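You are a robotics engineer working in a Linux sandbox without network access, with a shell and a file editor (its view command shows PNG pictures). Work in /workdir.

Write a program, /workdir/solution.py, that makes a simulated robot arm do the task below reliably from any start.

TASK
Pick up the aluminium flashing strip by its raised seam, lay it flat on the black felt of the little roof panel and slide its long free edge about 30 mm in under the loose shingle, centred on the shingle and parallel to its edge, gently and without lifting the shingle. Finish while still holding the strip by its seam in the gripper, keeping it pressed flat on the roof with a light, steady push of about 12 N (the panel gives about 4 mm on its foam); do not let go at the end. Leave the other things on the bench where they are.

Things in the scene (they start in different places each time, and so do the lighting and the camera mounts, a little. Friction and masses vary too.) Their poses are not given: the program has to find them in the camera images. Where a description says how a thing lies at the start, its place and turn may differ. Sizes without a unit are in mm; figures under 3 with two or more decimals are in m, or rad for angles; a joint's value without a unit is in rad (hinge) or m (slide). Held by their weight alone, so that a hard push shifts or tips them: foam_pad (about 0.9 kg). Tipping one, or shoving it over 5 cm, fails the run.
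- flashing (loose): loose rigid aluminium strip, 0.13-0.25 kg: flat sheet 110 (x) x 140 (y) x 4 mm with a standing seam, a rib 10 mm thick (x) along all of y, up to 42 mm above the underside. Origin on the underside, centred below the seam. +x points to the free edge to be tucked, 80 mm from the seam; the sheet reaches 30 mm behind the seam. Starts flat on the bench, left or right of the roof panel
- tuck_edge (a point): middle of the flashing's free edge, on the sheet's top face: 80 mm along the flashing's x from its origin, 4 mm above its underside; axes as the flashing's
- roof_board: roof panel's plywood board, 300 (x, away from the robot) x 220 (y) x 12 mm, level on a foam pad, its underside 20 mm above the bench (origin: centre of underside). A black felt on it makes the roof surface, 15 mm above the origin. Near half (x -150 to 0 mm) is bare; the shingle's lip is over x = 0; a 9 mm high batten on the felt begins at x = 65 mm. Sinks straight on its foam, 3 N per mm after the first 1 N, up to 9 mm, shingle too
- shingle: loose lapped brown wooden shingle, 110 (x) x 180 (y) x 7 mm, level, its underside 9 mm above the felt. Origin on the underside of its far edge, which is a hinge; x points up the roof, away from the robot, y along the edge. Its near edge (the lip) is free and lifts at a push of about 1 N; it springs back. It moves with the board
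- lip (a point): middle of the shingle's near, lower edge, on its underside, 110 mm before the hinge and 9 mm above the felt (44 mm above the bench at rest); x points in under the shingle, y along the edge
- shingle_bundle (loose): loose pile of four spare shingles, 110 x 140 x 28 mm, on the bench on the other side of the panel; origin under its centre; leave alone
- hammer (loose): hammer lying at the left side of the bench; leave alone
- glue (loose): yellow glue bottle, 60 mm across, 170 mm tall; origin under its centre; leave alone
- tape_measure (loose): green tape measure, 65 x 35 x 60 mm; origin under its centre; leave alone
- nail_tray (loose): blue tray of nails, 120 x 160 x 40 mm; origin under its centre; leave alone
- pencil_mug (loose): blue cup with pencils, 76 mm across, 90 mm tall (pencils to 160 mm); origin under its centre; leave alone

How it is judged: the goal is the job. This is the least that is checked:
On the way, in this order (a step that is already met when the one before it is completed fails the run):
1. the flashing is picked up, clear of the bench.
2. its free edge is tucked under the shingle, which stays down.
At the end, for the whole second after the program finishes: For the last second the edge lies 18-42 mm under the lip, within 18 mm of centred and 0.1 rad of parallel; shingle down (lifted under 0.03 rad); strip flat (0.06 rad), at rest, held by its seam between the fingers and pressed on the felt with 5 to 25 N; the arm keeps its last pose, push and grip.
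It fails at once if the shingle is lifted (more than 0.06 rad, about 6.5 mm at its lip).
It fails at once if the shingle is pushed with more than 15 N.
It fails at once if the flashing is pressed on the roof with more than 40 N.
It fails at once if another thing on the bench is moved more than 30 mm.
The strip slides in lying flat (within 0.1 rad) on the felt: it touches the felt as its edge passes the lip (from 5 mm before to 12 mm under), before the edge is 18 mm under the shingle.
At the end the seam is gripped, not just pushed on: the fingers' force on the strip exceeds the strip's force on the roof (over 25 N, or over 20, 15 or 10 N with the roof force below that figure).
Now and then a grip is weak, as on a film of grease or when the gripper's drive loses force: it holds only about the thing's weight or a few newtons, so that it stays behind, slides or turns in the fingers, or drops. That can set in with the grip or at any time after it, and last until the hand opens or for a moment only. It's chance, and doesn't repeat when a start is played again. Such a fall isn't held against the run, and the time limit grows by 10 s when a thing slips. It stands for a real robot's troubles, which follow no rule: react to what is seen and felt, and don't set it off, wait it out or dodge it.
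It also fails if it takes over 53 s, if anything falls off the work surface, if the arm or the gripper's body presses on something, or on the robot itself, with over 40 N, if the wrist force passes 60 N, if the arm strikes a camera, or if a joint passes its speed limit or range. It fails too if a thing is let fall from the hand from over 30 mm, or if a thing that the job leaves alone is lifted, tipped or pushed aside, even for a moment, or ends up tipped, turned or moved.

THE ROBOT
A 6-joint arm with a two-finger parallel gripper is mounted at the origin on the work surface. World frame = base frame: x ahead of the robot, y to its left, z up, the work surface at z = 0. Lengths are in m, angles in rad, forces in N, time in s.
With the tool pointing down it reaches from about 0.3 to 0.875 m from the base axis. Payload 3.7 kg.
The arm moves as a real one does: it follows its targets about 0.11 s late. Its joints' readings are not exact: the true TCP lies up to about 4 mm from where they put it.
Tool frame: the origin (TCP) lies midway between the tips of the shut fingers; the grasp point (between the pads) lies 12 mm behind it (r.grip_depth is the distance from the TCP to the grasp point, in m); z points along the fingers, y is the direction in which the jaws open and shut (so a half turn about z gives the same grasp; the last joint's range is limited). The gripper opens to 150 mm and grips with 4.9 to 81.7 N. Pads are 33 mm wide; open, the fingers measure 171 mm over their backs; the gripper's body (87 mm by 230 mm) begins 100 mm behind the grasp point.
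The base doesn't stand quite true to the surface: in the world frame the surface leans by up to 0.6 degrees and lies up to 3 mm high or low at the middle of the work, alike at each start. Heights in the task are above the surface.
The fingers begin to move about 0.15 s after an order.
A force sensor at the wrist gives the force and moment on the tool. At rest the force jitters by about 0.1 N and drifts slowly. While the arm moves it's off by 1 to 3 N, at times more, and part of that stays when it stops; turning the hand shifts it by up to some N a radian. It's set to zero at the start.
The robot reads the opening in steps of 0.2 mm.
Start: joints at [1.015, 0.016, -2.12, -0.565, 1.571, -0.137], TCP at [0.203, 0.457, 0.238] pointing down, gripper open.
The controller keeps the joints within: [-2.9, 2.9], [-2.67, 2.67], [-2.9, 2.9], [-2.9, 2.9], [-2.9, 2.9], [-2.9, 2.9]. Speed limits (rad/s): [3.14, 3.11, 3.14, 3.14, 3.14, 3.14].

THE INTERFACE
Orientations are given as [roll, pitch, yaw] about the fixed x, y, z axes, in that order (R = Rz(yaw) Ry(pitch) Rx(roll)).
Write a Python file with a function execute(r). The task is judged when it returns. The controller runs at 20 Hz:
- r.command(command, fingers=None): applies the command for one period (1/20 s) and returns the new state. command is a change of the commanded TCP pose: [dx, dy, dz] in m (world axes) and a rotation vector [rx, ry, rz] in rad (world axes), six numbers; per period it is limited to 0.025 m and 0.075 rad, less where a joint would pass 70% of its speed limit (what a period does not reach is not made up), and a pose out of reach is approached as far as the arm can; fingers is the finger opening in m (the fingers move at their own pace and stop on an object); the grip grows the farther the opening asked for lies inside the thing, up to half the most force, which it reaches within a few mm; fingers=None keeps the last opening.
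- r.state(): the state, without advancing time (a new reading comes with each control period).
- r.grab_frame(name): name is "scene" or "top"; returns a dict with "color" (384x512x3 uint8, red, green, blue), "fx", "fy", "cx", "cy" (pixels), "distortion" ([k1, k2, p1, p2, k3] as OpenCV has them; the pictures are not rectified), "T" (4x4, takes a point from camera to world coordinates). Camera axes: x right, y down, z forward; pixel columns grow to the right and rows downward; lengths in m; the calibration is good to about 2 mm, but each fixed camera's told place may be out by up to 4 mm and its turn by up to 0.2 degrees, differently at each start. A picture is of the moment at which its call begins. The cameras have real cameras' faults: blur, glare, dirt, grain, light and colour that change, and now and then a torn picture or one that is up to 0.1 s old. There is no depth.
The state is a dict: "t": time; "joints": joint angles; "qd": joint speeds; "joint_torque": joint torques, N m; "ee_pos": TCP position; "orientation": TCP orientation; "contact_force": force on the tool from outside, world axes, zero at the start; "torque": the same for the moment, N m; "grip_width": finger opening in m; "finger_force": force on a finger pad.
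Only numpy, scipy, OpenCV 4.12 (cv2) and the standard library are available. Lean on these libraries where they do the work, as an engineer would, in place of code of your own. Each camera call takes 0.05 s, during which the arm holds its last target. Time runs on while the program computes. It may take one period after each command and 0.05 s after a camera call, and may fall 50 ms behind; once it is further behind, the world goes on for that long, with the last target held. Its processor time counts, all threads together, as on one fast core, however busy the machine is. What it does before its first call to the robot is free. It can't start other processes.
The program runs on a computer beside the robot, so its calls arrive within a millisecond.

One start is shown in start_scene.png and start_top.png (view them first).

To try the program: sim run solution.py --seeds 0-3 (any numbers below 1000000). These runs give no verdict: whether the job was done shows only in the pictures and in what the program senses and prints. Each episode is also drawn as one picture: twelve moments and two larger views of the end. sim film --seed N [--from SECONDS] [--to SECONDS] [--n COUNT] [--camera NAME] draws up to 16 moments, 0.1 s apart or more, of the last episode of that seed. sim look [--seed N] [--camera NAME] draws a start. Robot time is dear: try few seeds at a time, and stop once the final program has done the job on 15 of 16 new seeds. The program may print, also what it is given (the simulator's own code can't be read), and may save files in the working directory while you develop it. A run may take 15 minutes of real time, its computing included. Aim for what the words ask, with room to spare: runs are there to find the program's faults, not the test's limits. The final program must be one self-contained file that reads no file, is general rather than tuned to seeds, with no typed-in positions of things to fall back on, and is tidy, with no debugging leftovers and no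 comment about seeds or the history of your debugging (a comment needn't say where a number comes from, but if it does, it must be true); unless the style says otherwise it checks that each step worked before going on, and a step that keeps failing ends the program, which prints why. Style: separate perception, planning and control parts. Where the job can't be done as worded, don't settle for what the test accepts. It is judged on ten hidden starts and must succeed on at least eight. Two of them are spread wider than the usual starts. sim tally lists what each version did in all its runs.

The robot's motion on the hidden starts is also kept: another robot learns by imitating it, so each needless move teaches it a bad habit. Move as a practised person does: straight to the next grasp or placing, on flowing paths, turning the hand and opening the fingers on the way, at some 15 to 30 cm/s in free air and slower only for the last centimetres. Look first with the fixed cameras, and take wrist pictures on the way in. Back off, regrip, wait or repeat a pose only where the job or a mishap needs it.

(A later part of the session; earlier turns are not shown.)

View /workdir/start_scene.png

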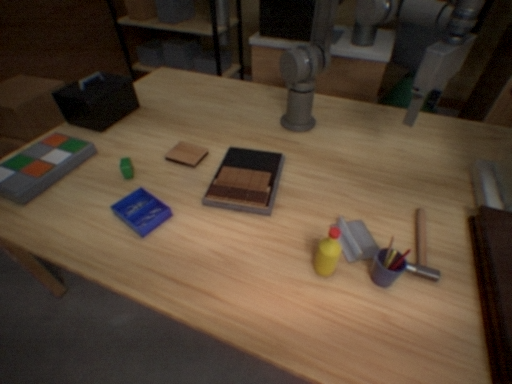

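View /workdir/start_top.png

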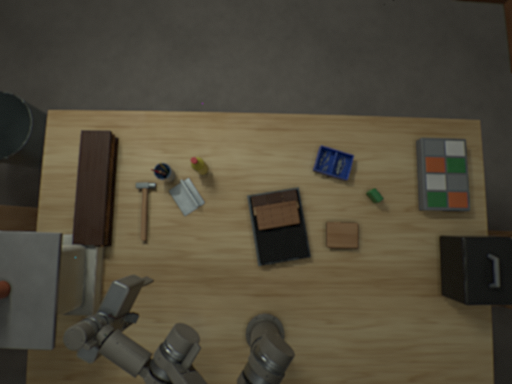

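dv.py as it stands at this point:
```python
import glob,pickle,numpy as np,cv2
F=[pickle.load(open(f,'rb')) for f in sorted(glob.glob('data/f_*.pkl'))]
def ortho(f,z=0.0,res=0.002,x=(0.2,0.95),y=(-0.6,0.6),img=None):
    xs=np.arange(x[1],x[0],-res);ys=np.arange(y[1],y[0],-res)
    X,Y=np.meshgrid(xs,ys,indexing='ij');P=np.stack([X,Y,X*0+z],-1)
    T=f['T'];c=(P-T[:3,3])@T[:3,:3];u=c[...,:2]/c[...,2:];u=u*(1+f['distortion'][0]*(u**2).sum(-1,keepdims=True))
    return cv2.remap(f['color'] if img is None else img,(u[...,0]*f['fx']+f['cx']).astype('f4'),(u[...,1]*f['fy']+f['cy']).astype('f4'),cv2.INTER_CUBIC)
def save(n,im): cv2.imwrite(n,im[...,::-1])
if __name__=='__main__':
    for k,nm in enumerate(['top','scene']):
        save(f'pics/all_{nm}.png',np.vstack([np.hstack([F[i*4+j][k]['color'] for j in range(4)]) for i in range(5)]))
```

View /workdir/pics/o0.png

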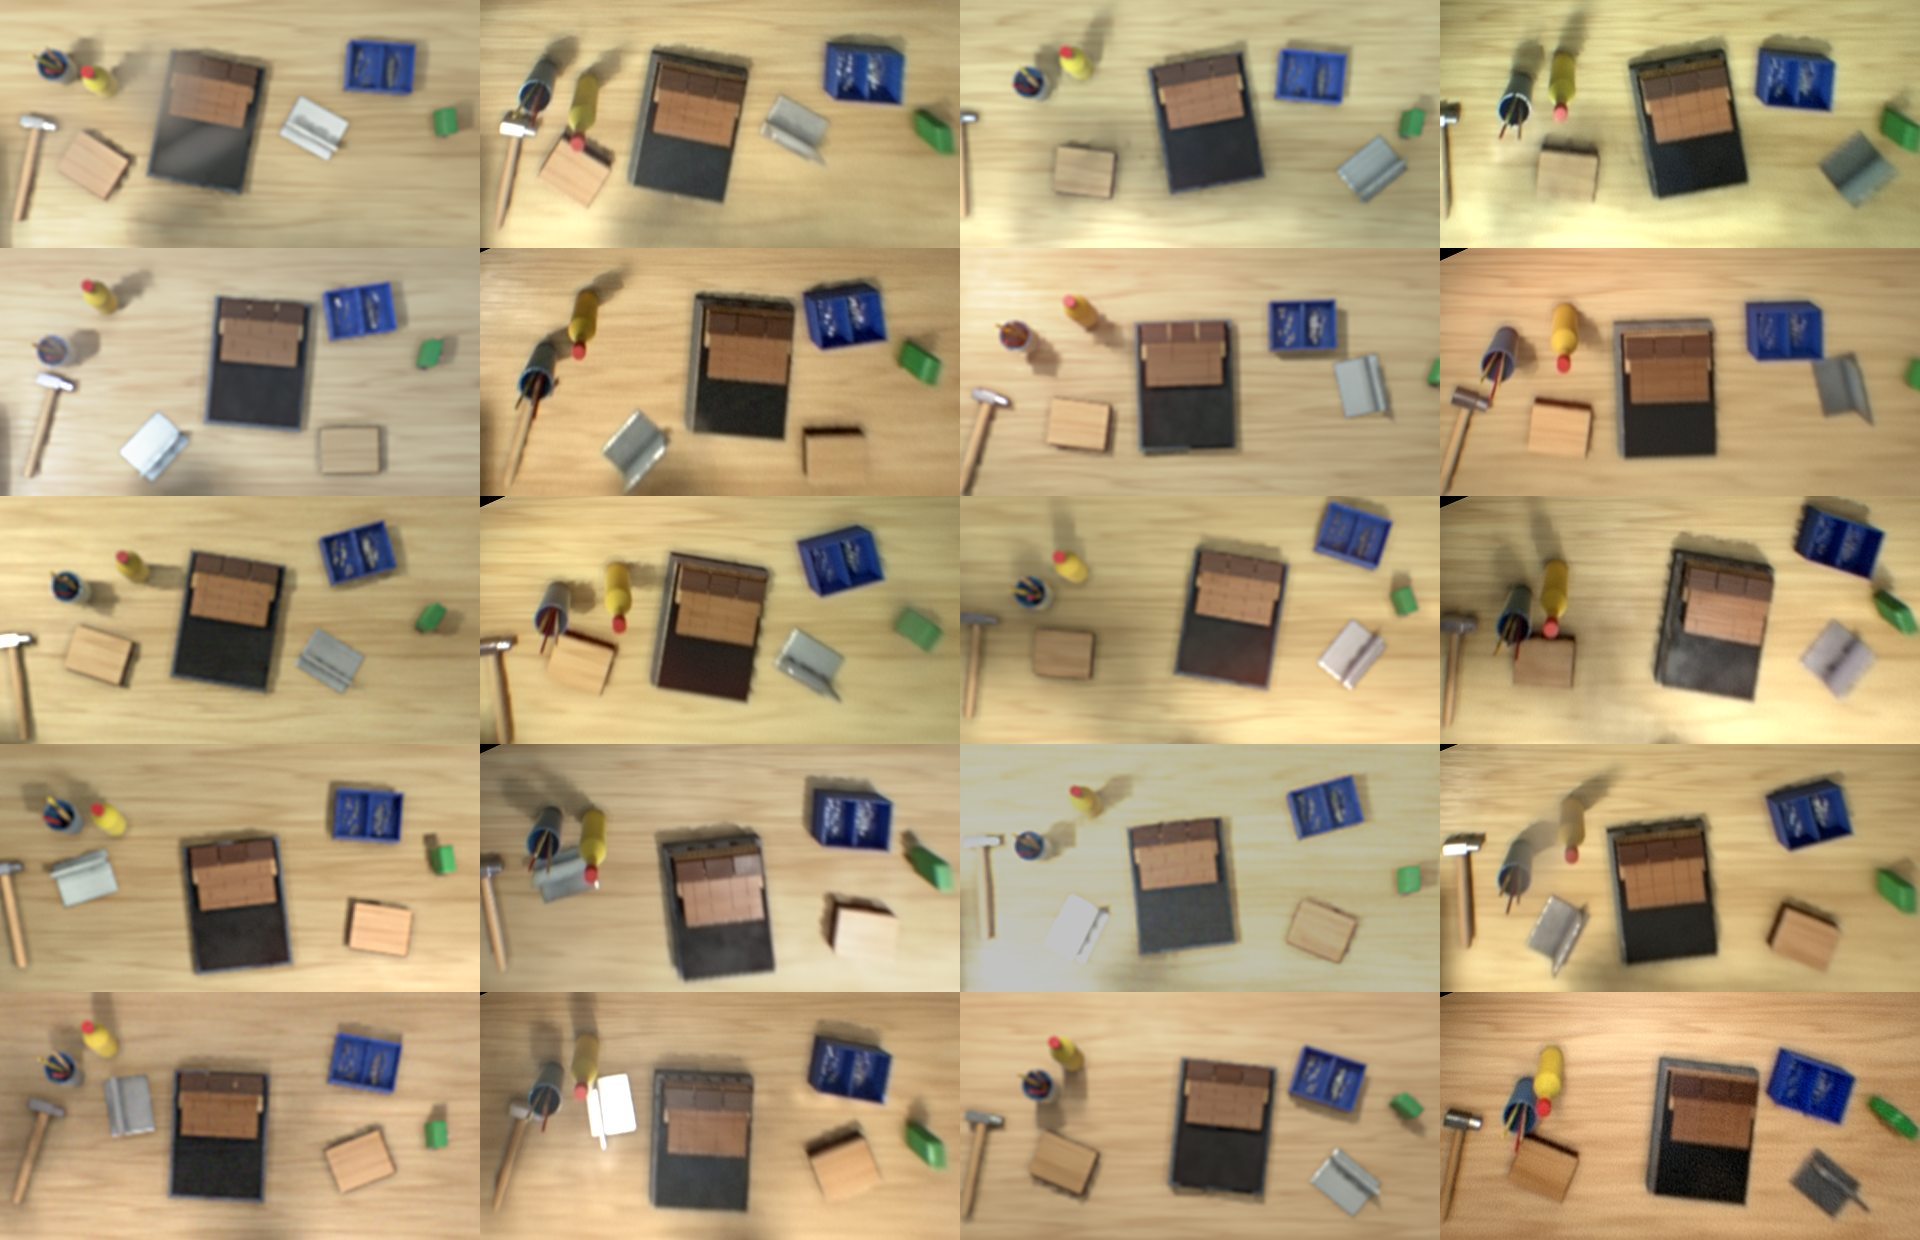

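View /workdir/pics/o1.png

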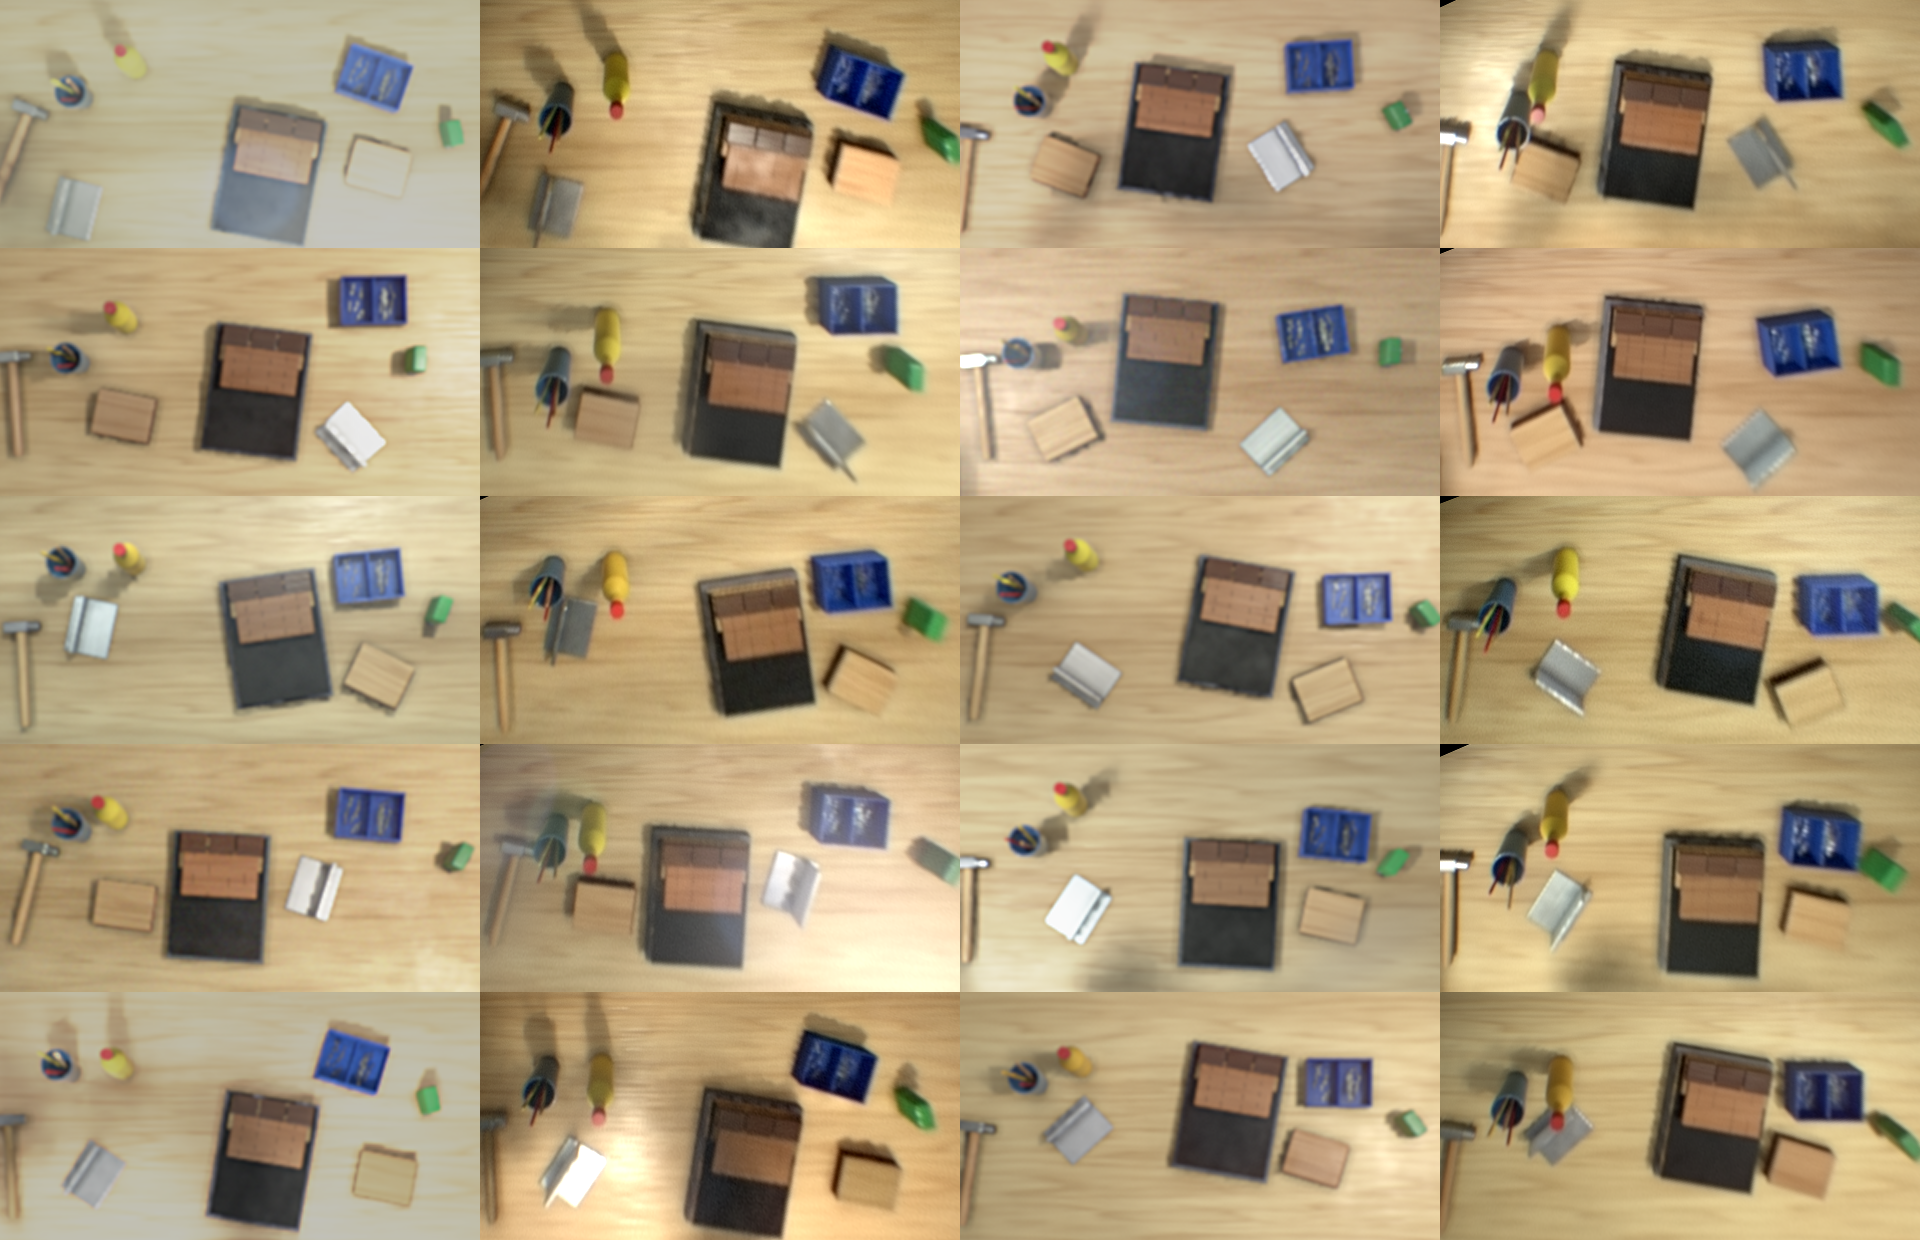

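```bash
cd /workdir; cat > v2.py <<'E'
from dv import *
def avg(fr,k): return np.mean([f['color'] for f in fr[k::2]],0).astype('f4')
def norm(im): return np.clip(im*(190/np.percentile(im.max(-1),80)),0,255).astype('u1')
rows=[]
for k in range(2):
  rows.append(np.hstack([norm(ortho(F[i][k],0.04,0.0008,(0.36,0.82),(-0.19,0.19),avg(F[i],k))) for i in (3,4,12,17)]))
save('pics/p.png',np.vstack(rows))
# strip centres in px of o-images
C=[(315,127),(412,168),(153,197),(402,139),(330,165),(392,158),(85,133),(118,183),(129,113),(385,190),(75,208),(320,156),(350,188),(315,193),(90,131),(127,180),(314,144),(117,165),(94,181),(117,138)]
C=np.array([(0.9-v*.0025,0.6-u*.0025) for u,v in C]); np.save('C.npy',C)
t=[]
for i,(x,y) in enumerate(C):
  t.append(np.hstack([norm(ortho(F[i][k],0.004,0.001,(x-.12,x+.12),(y-.12,y+.12),avg(F[i],k)))[:240,:240] for k in range(2)]))
save('pics/s.png',np.vstack([np.hstack(t[j:j+4]) for j in range(0,20,4)]))
E
python3 v2.py
```

View /workdir/pics/p.png

View /workdir/pics/s.png

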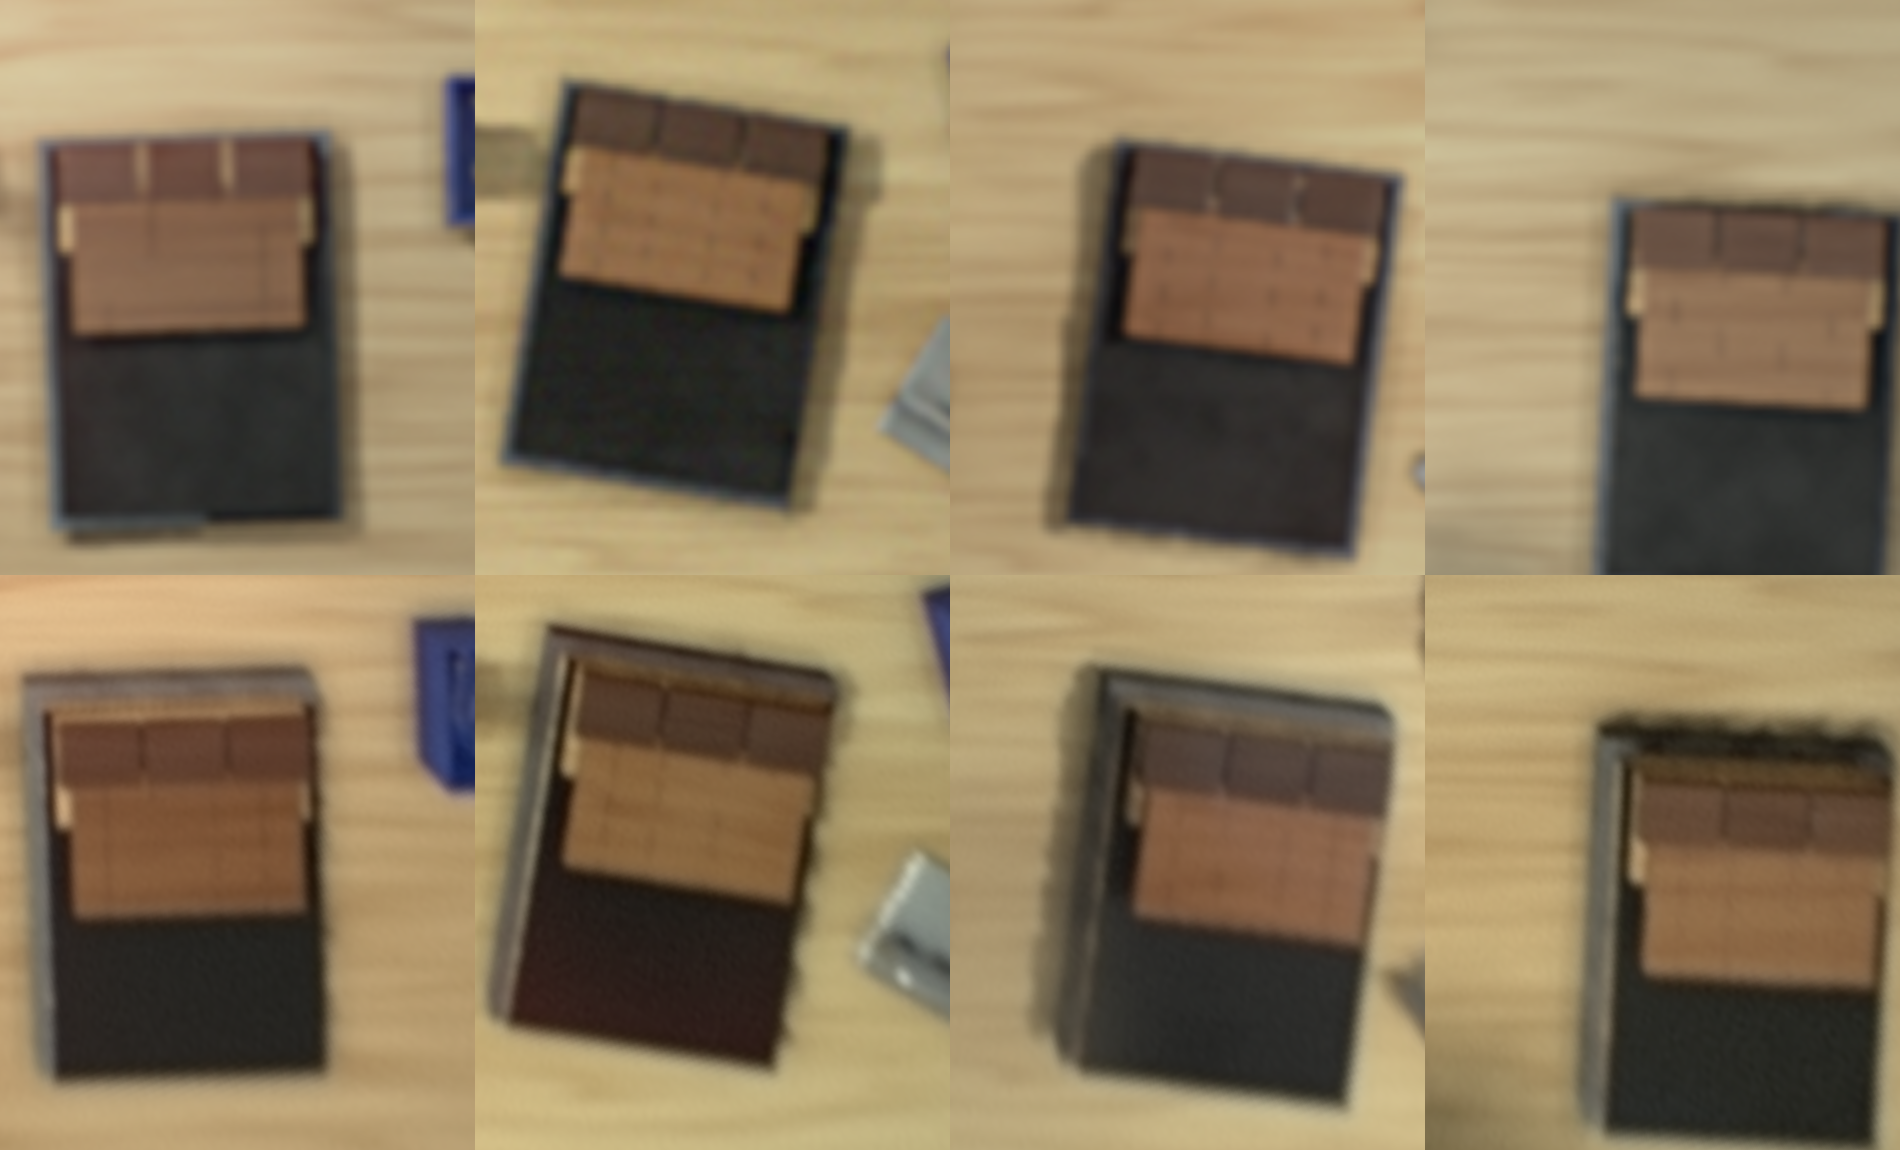

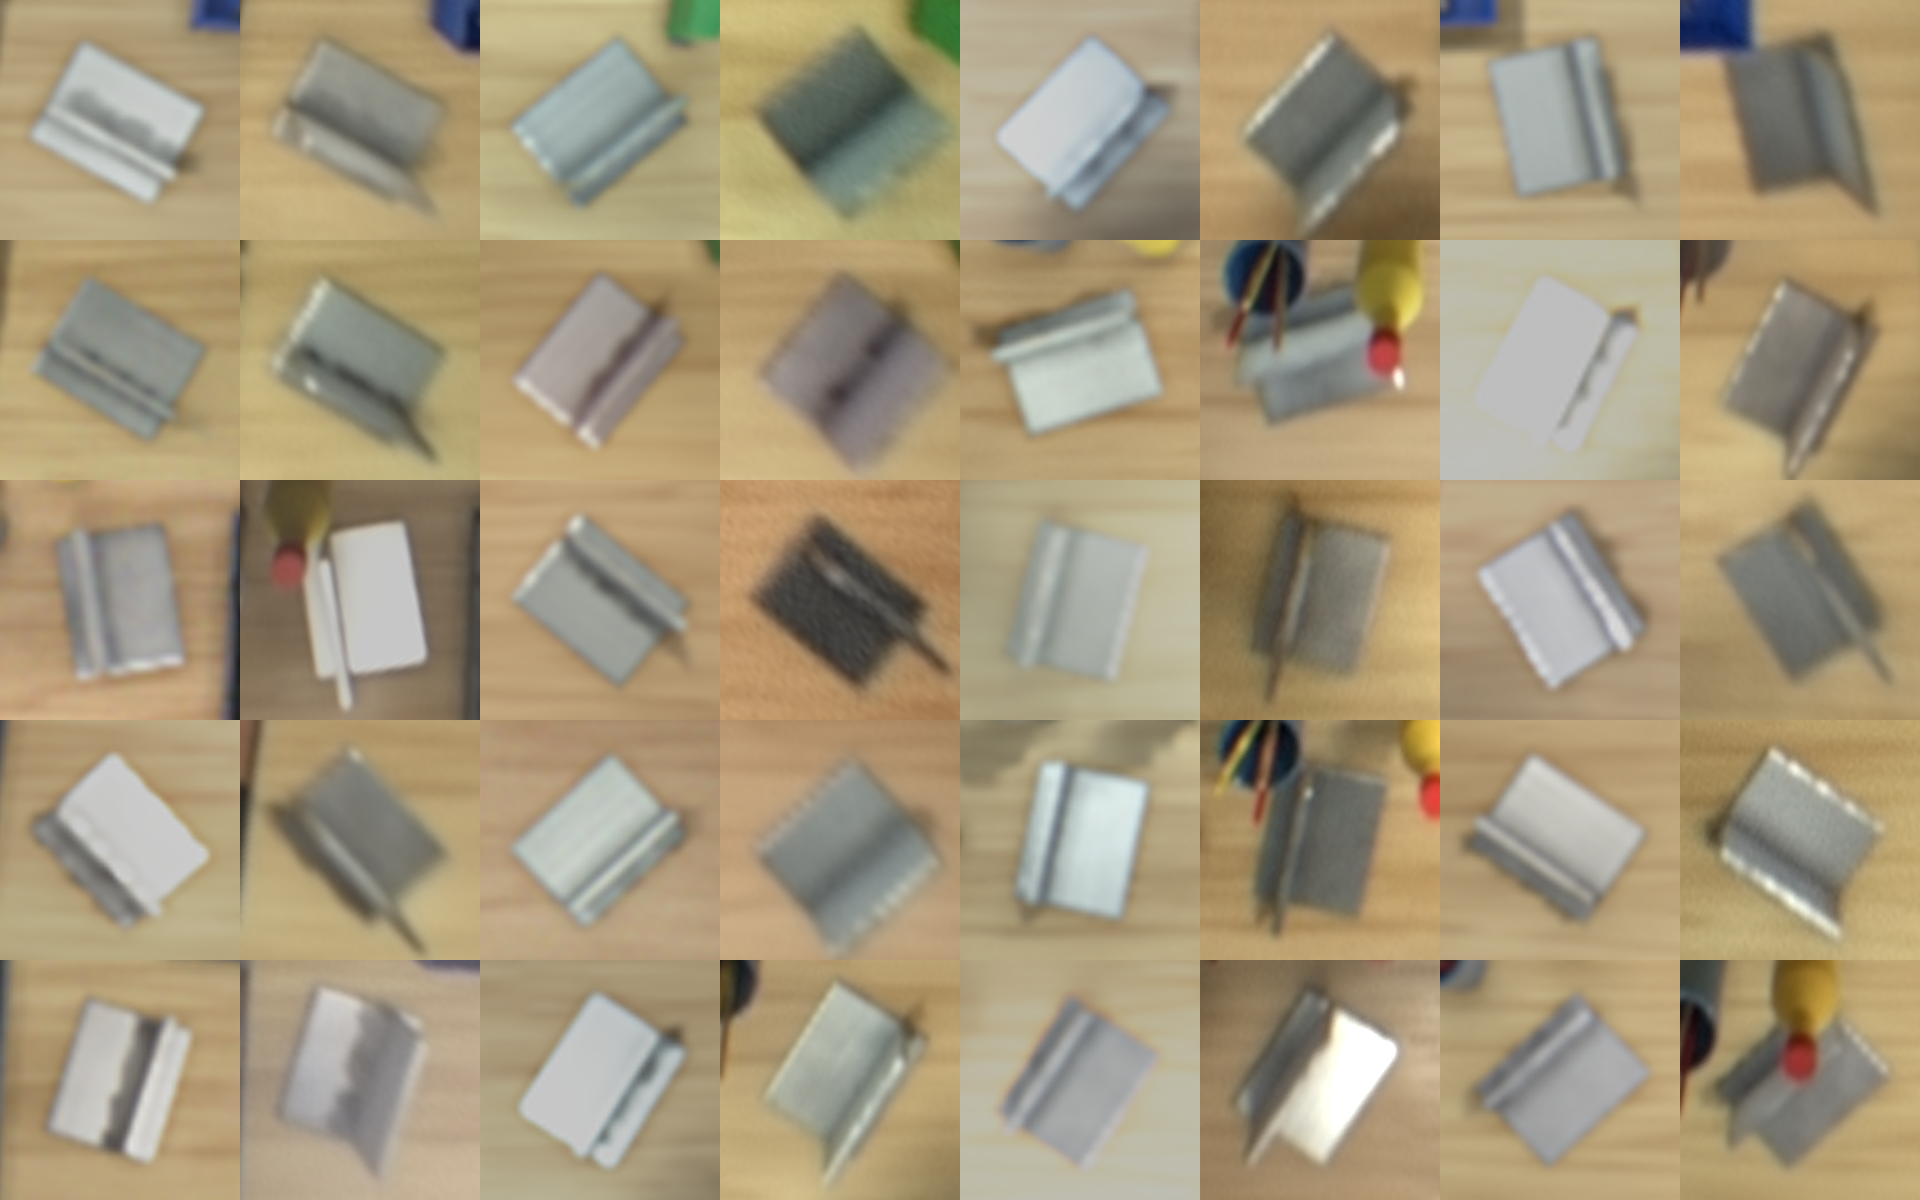

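```bash
cd /workdir; cat > v3.py <<'E'
from dv import *
def maps(im):
    im=cv2.GaussianBlur(im,(0,0),0.6)
    small=cv2.resize(im,None,fx=.25,fy=.25,interpolation=cv2.INTER_AREA)
    bg=cv2.resize(cv2.medianBlur(np.round(small).astype('u1'),27).astype('f4'),im.shape[1::-1])
    def ch(x):
        s=x.sum(-1)+15
        return np.log(s),(x[...,0]-x[...,2])/s,(x[...,1]-.5*(x[...,0]+x[...,2]))/s
    l,w,g=ch(im);L,W,G=ch(bg)
    return l-L,(W-w)/np.maximum(W,0.04),g-G*w/np.maximum(W,.04),W
rows=[]
for i in (0,3,6,7,8,9,10,14,16,18):
    r=[]
    for k in range(2):
        im=np.median([f['color'] for f in F[i][k::2][:3]],0).astype('f4')
        m=maps(im)
        for a in (m[0]*80+160,m[1]*100+60,m[2]*600+128):
            r.append(ortho(F[i][k],0.004,0.004,(0.2,0.92),(-0.65,0.65),np.clip(a,0,255).astype('u1')))
    rows.append(np.hstack(r))
cv2.imwrite('pics/m.png',np.vstack(rows))
E
python3 v3.py; sim look --help >/dev/null; python3 -c "
import cv2;a=cv2.imread('/workdir/pics/look_1.png');print(a.shape)"
```

View /workdir/pics/m.png

View /workdir/pics/look_1.png

```text
(384, 512, 3)
```

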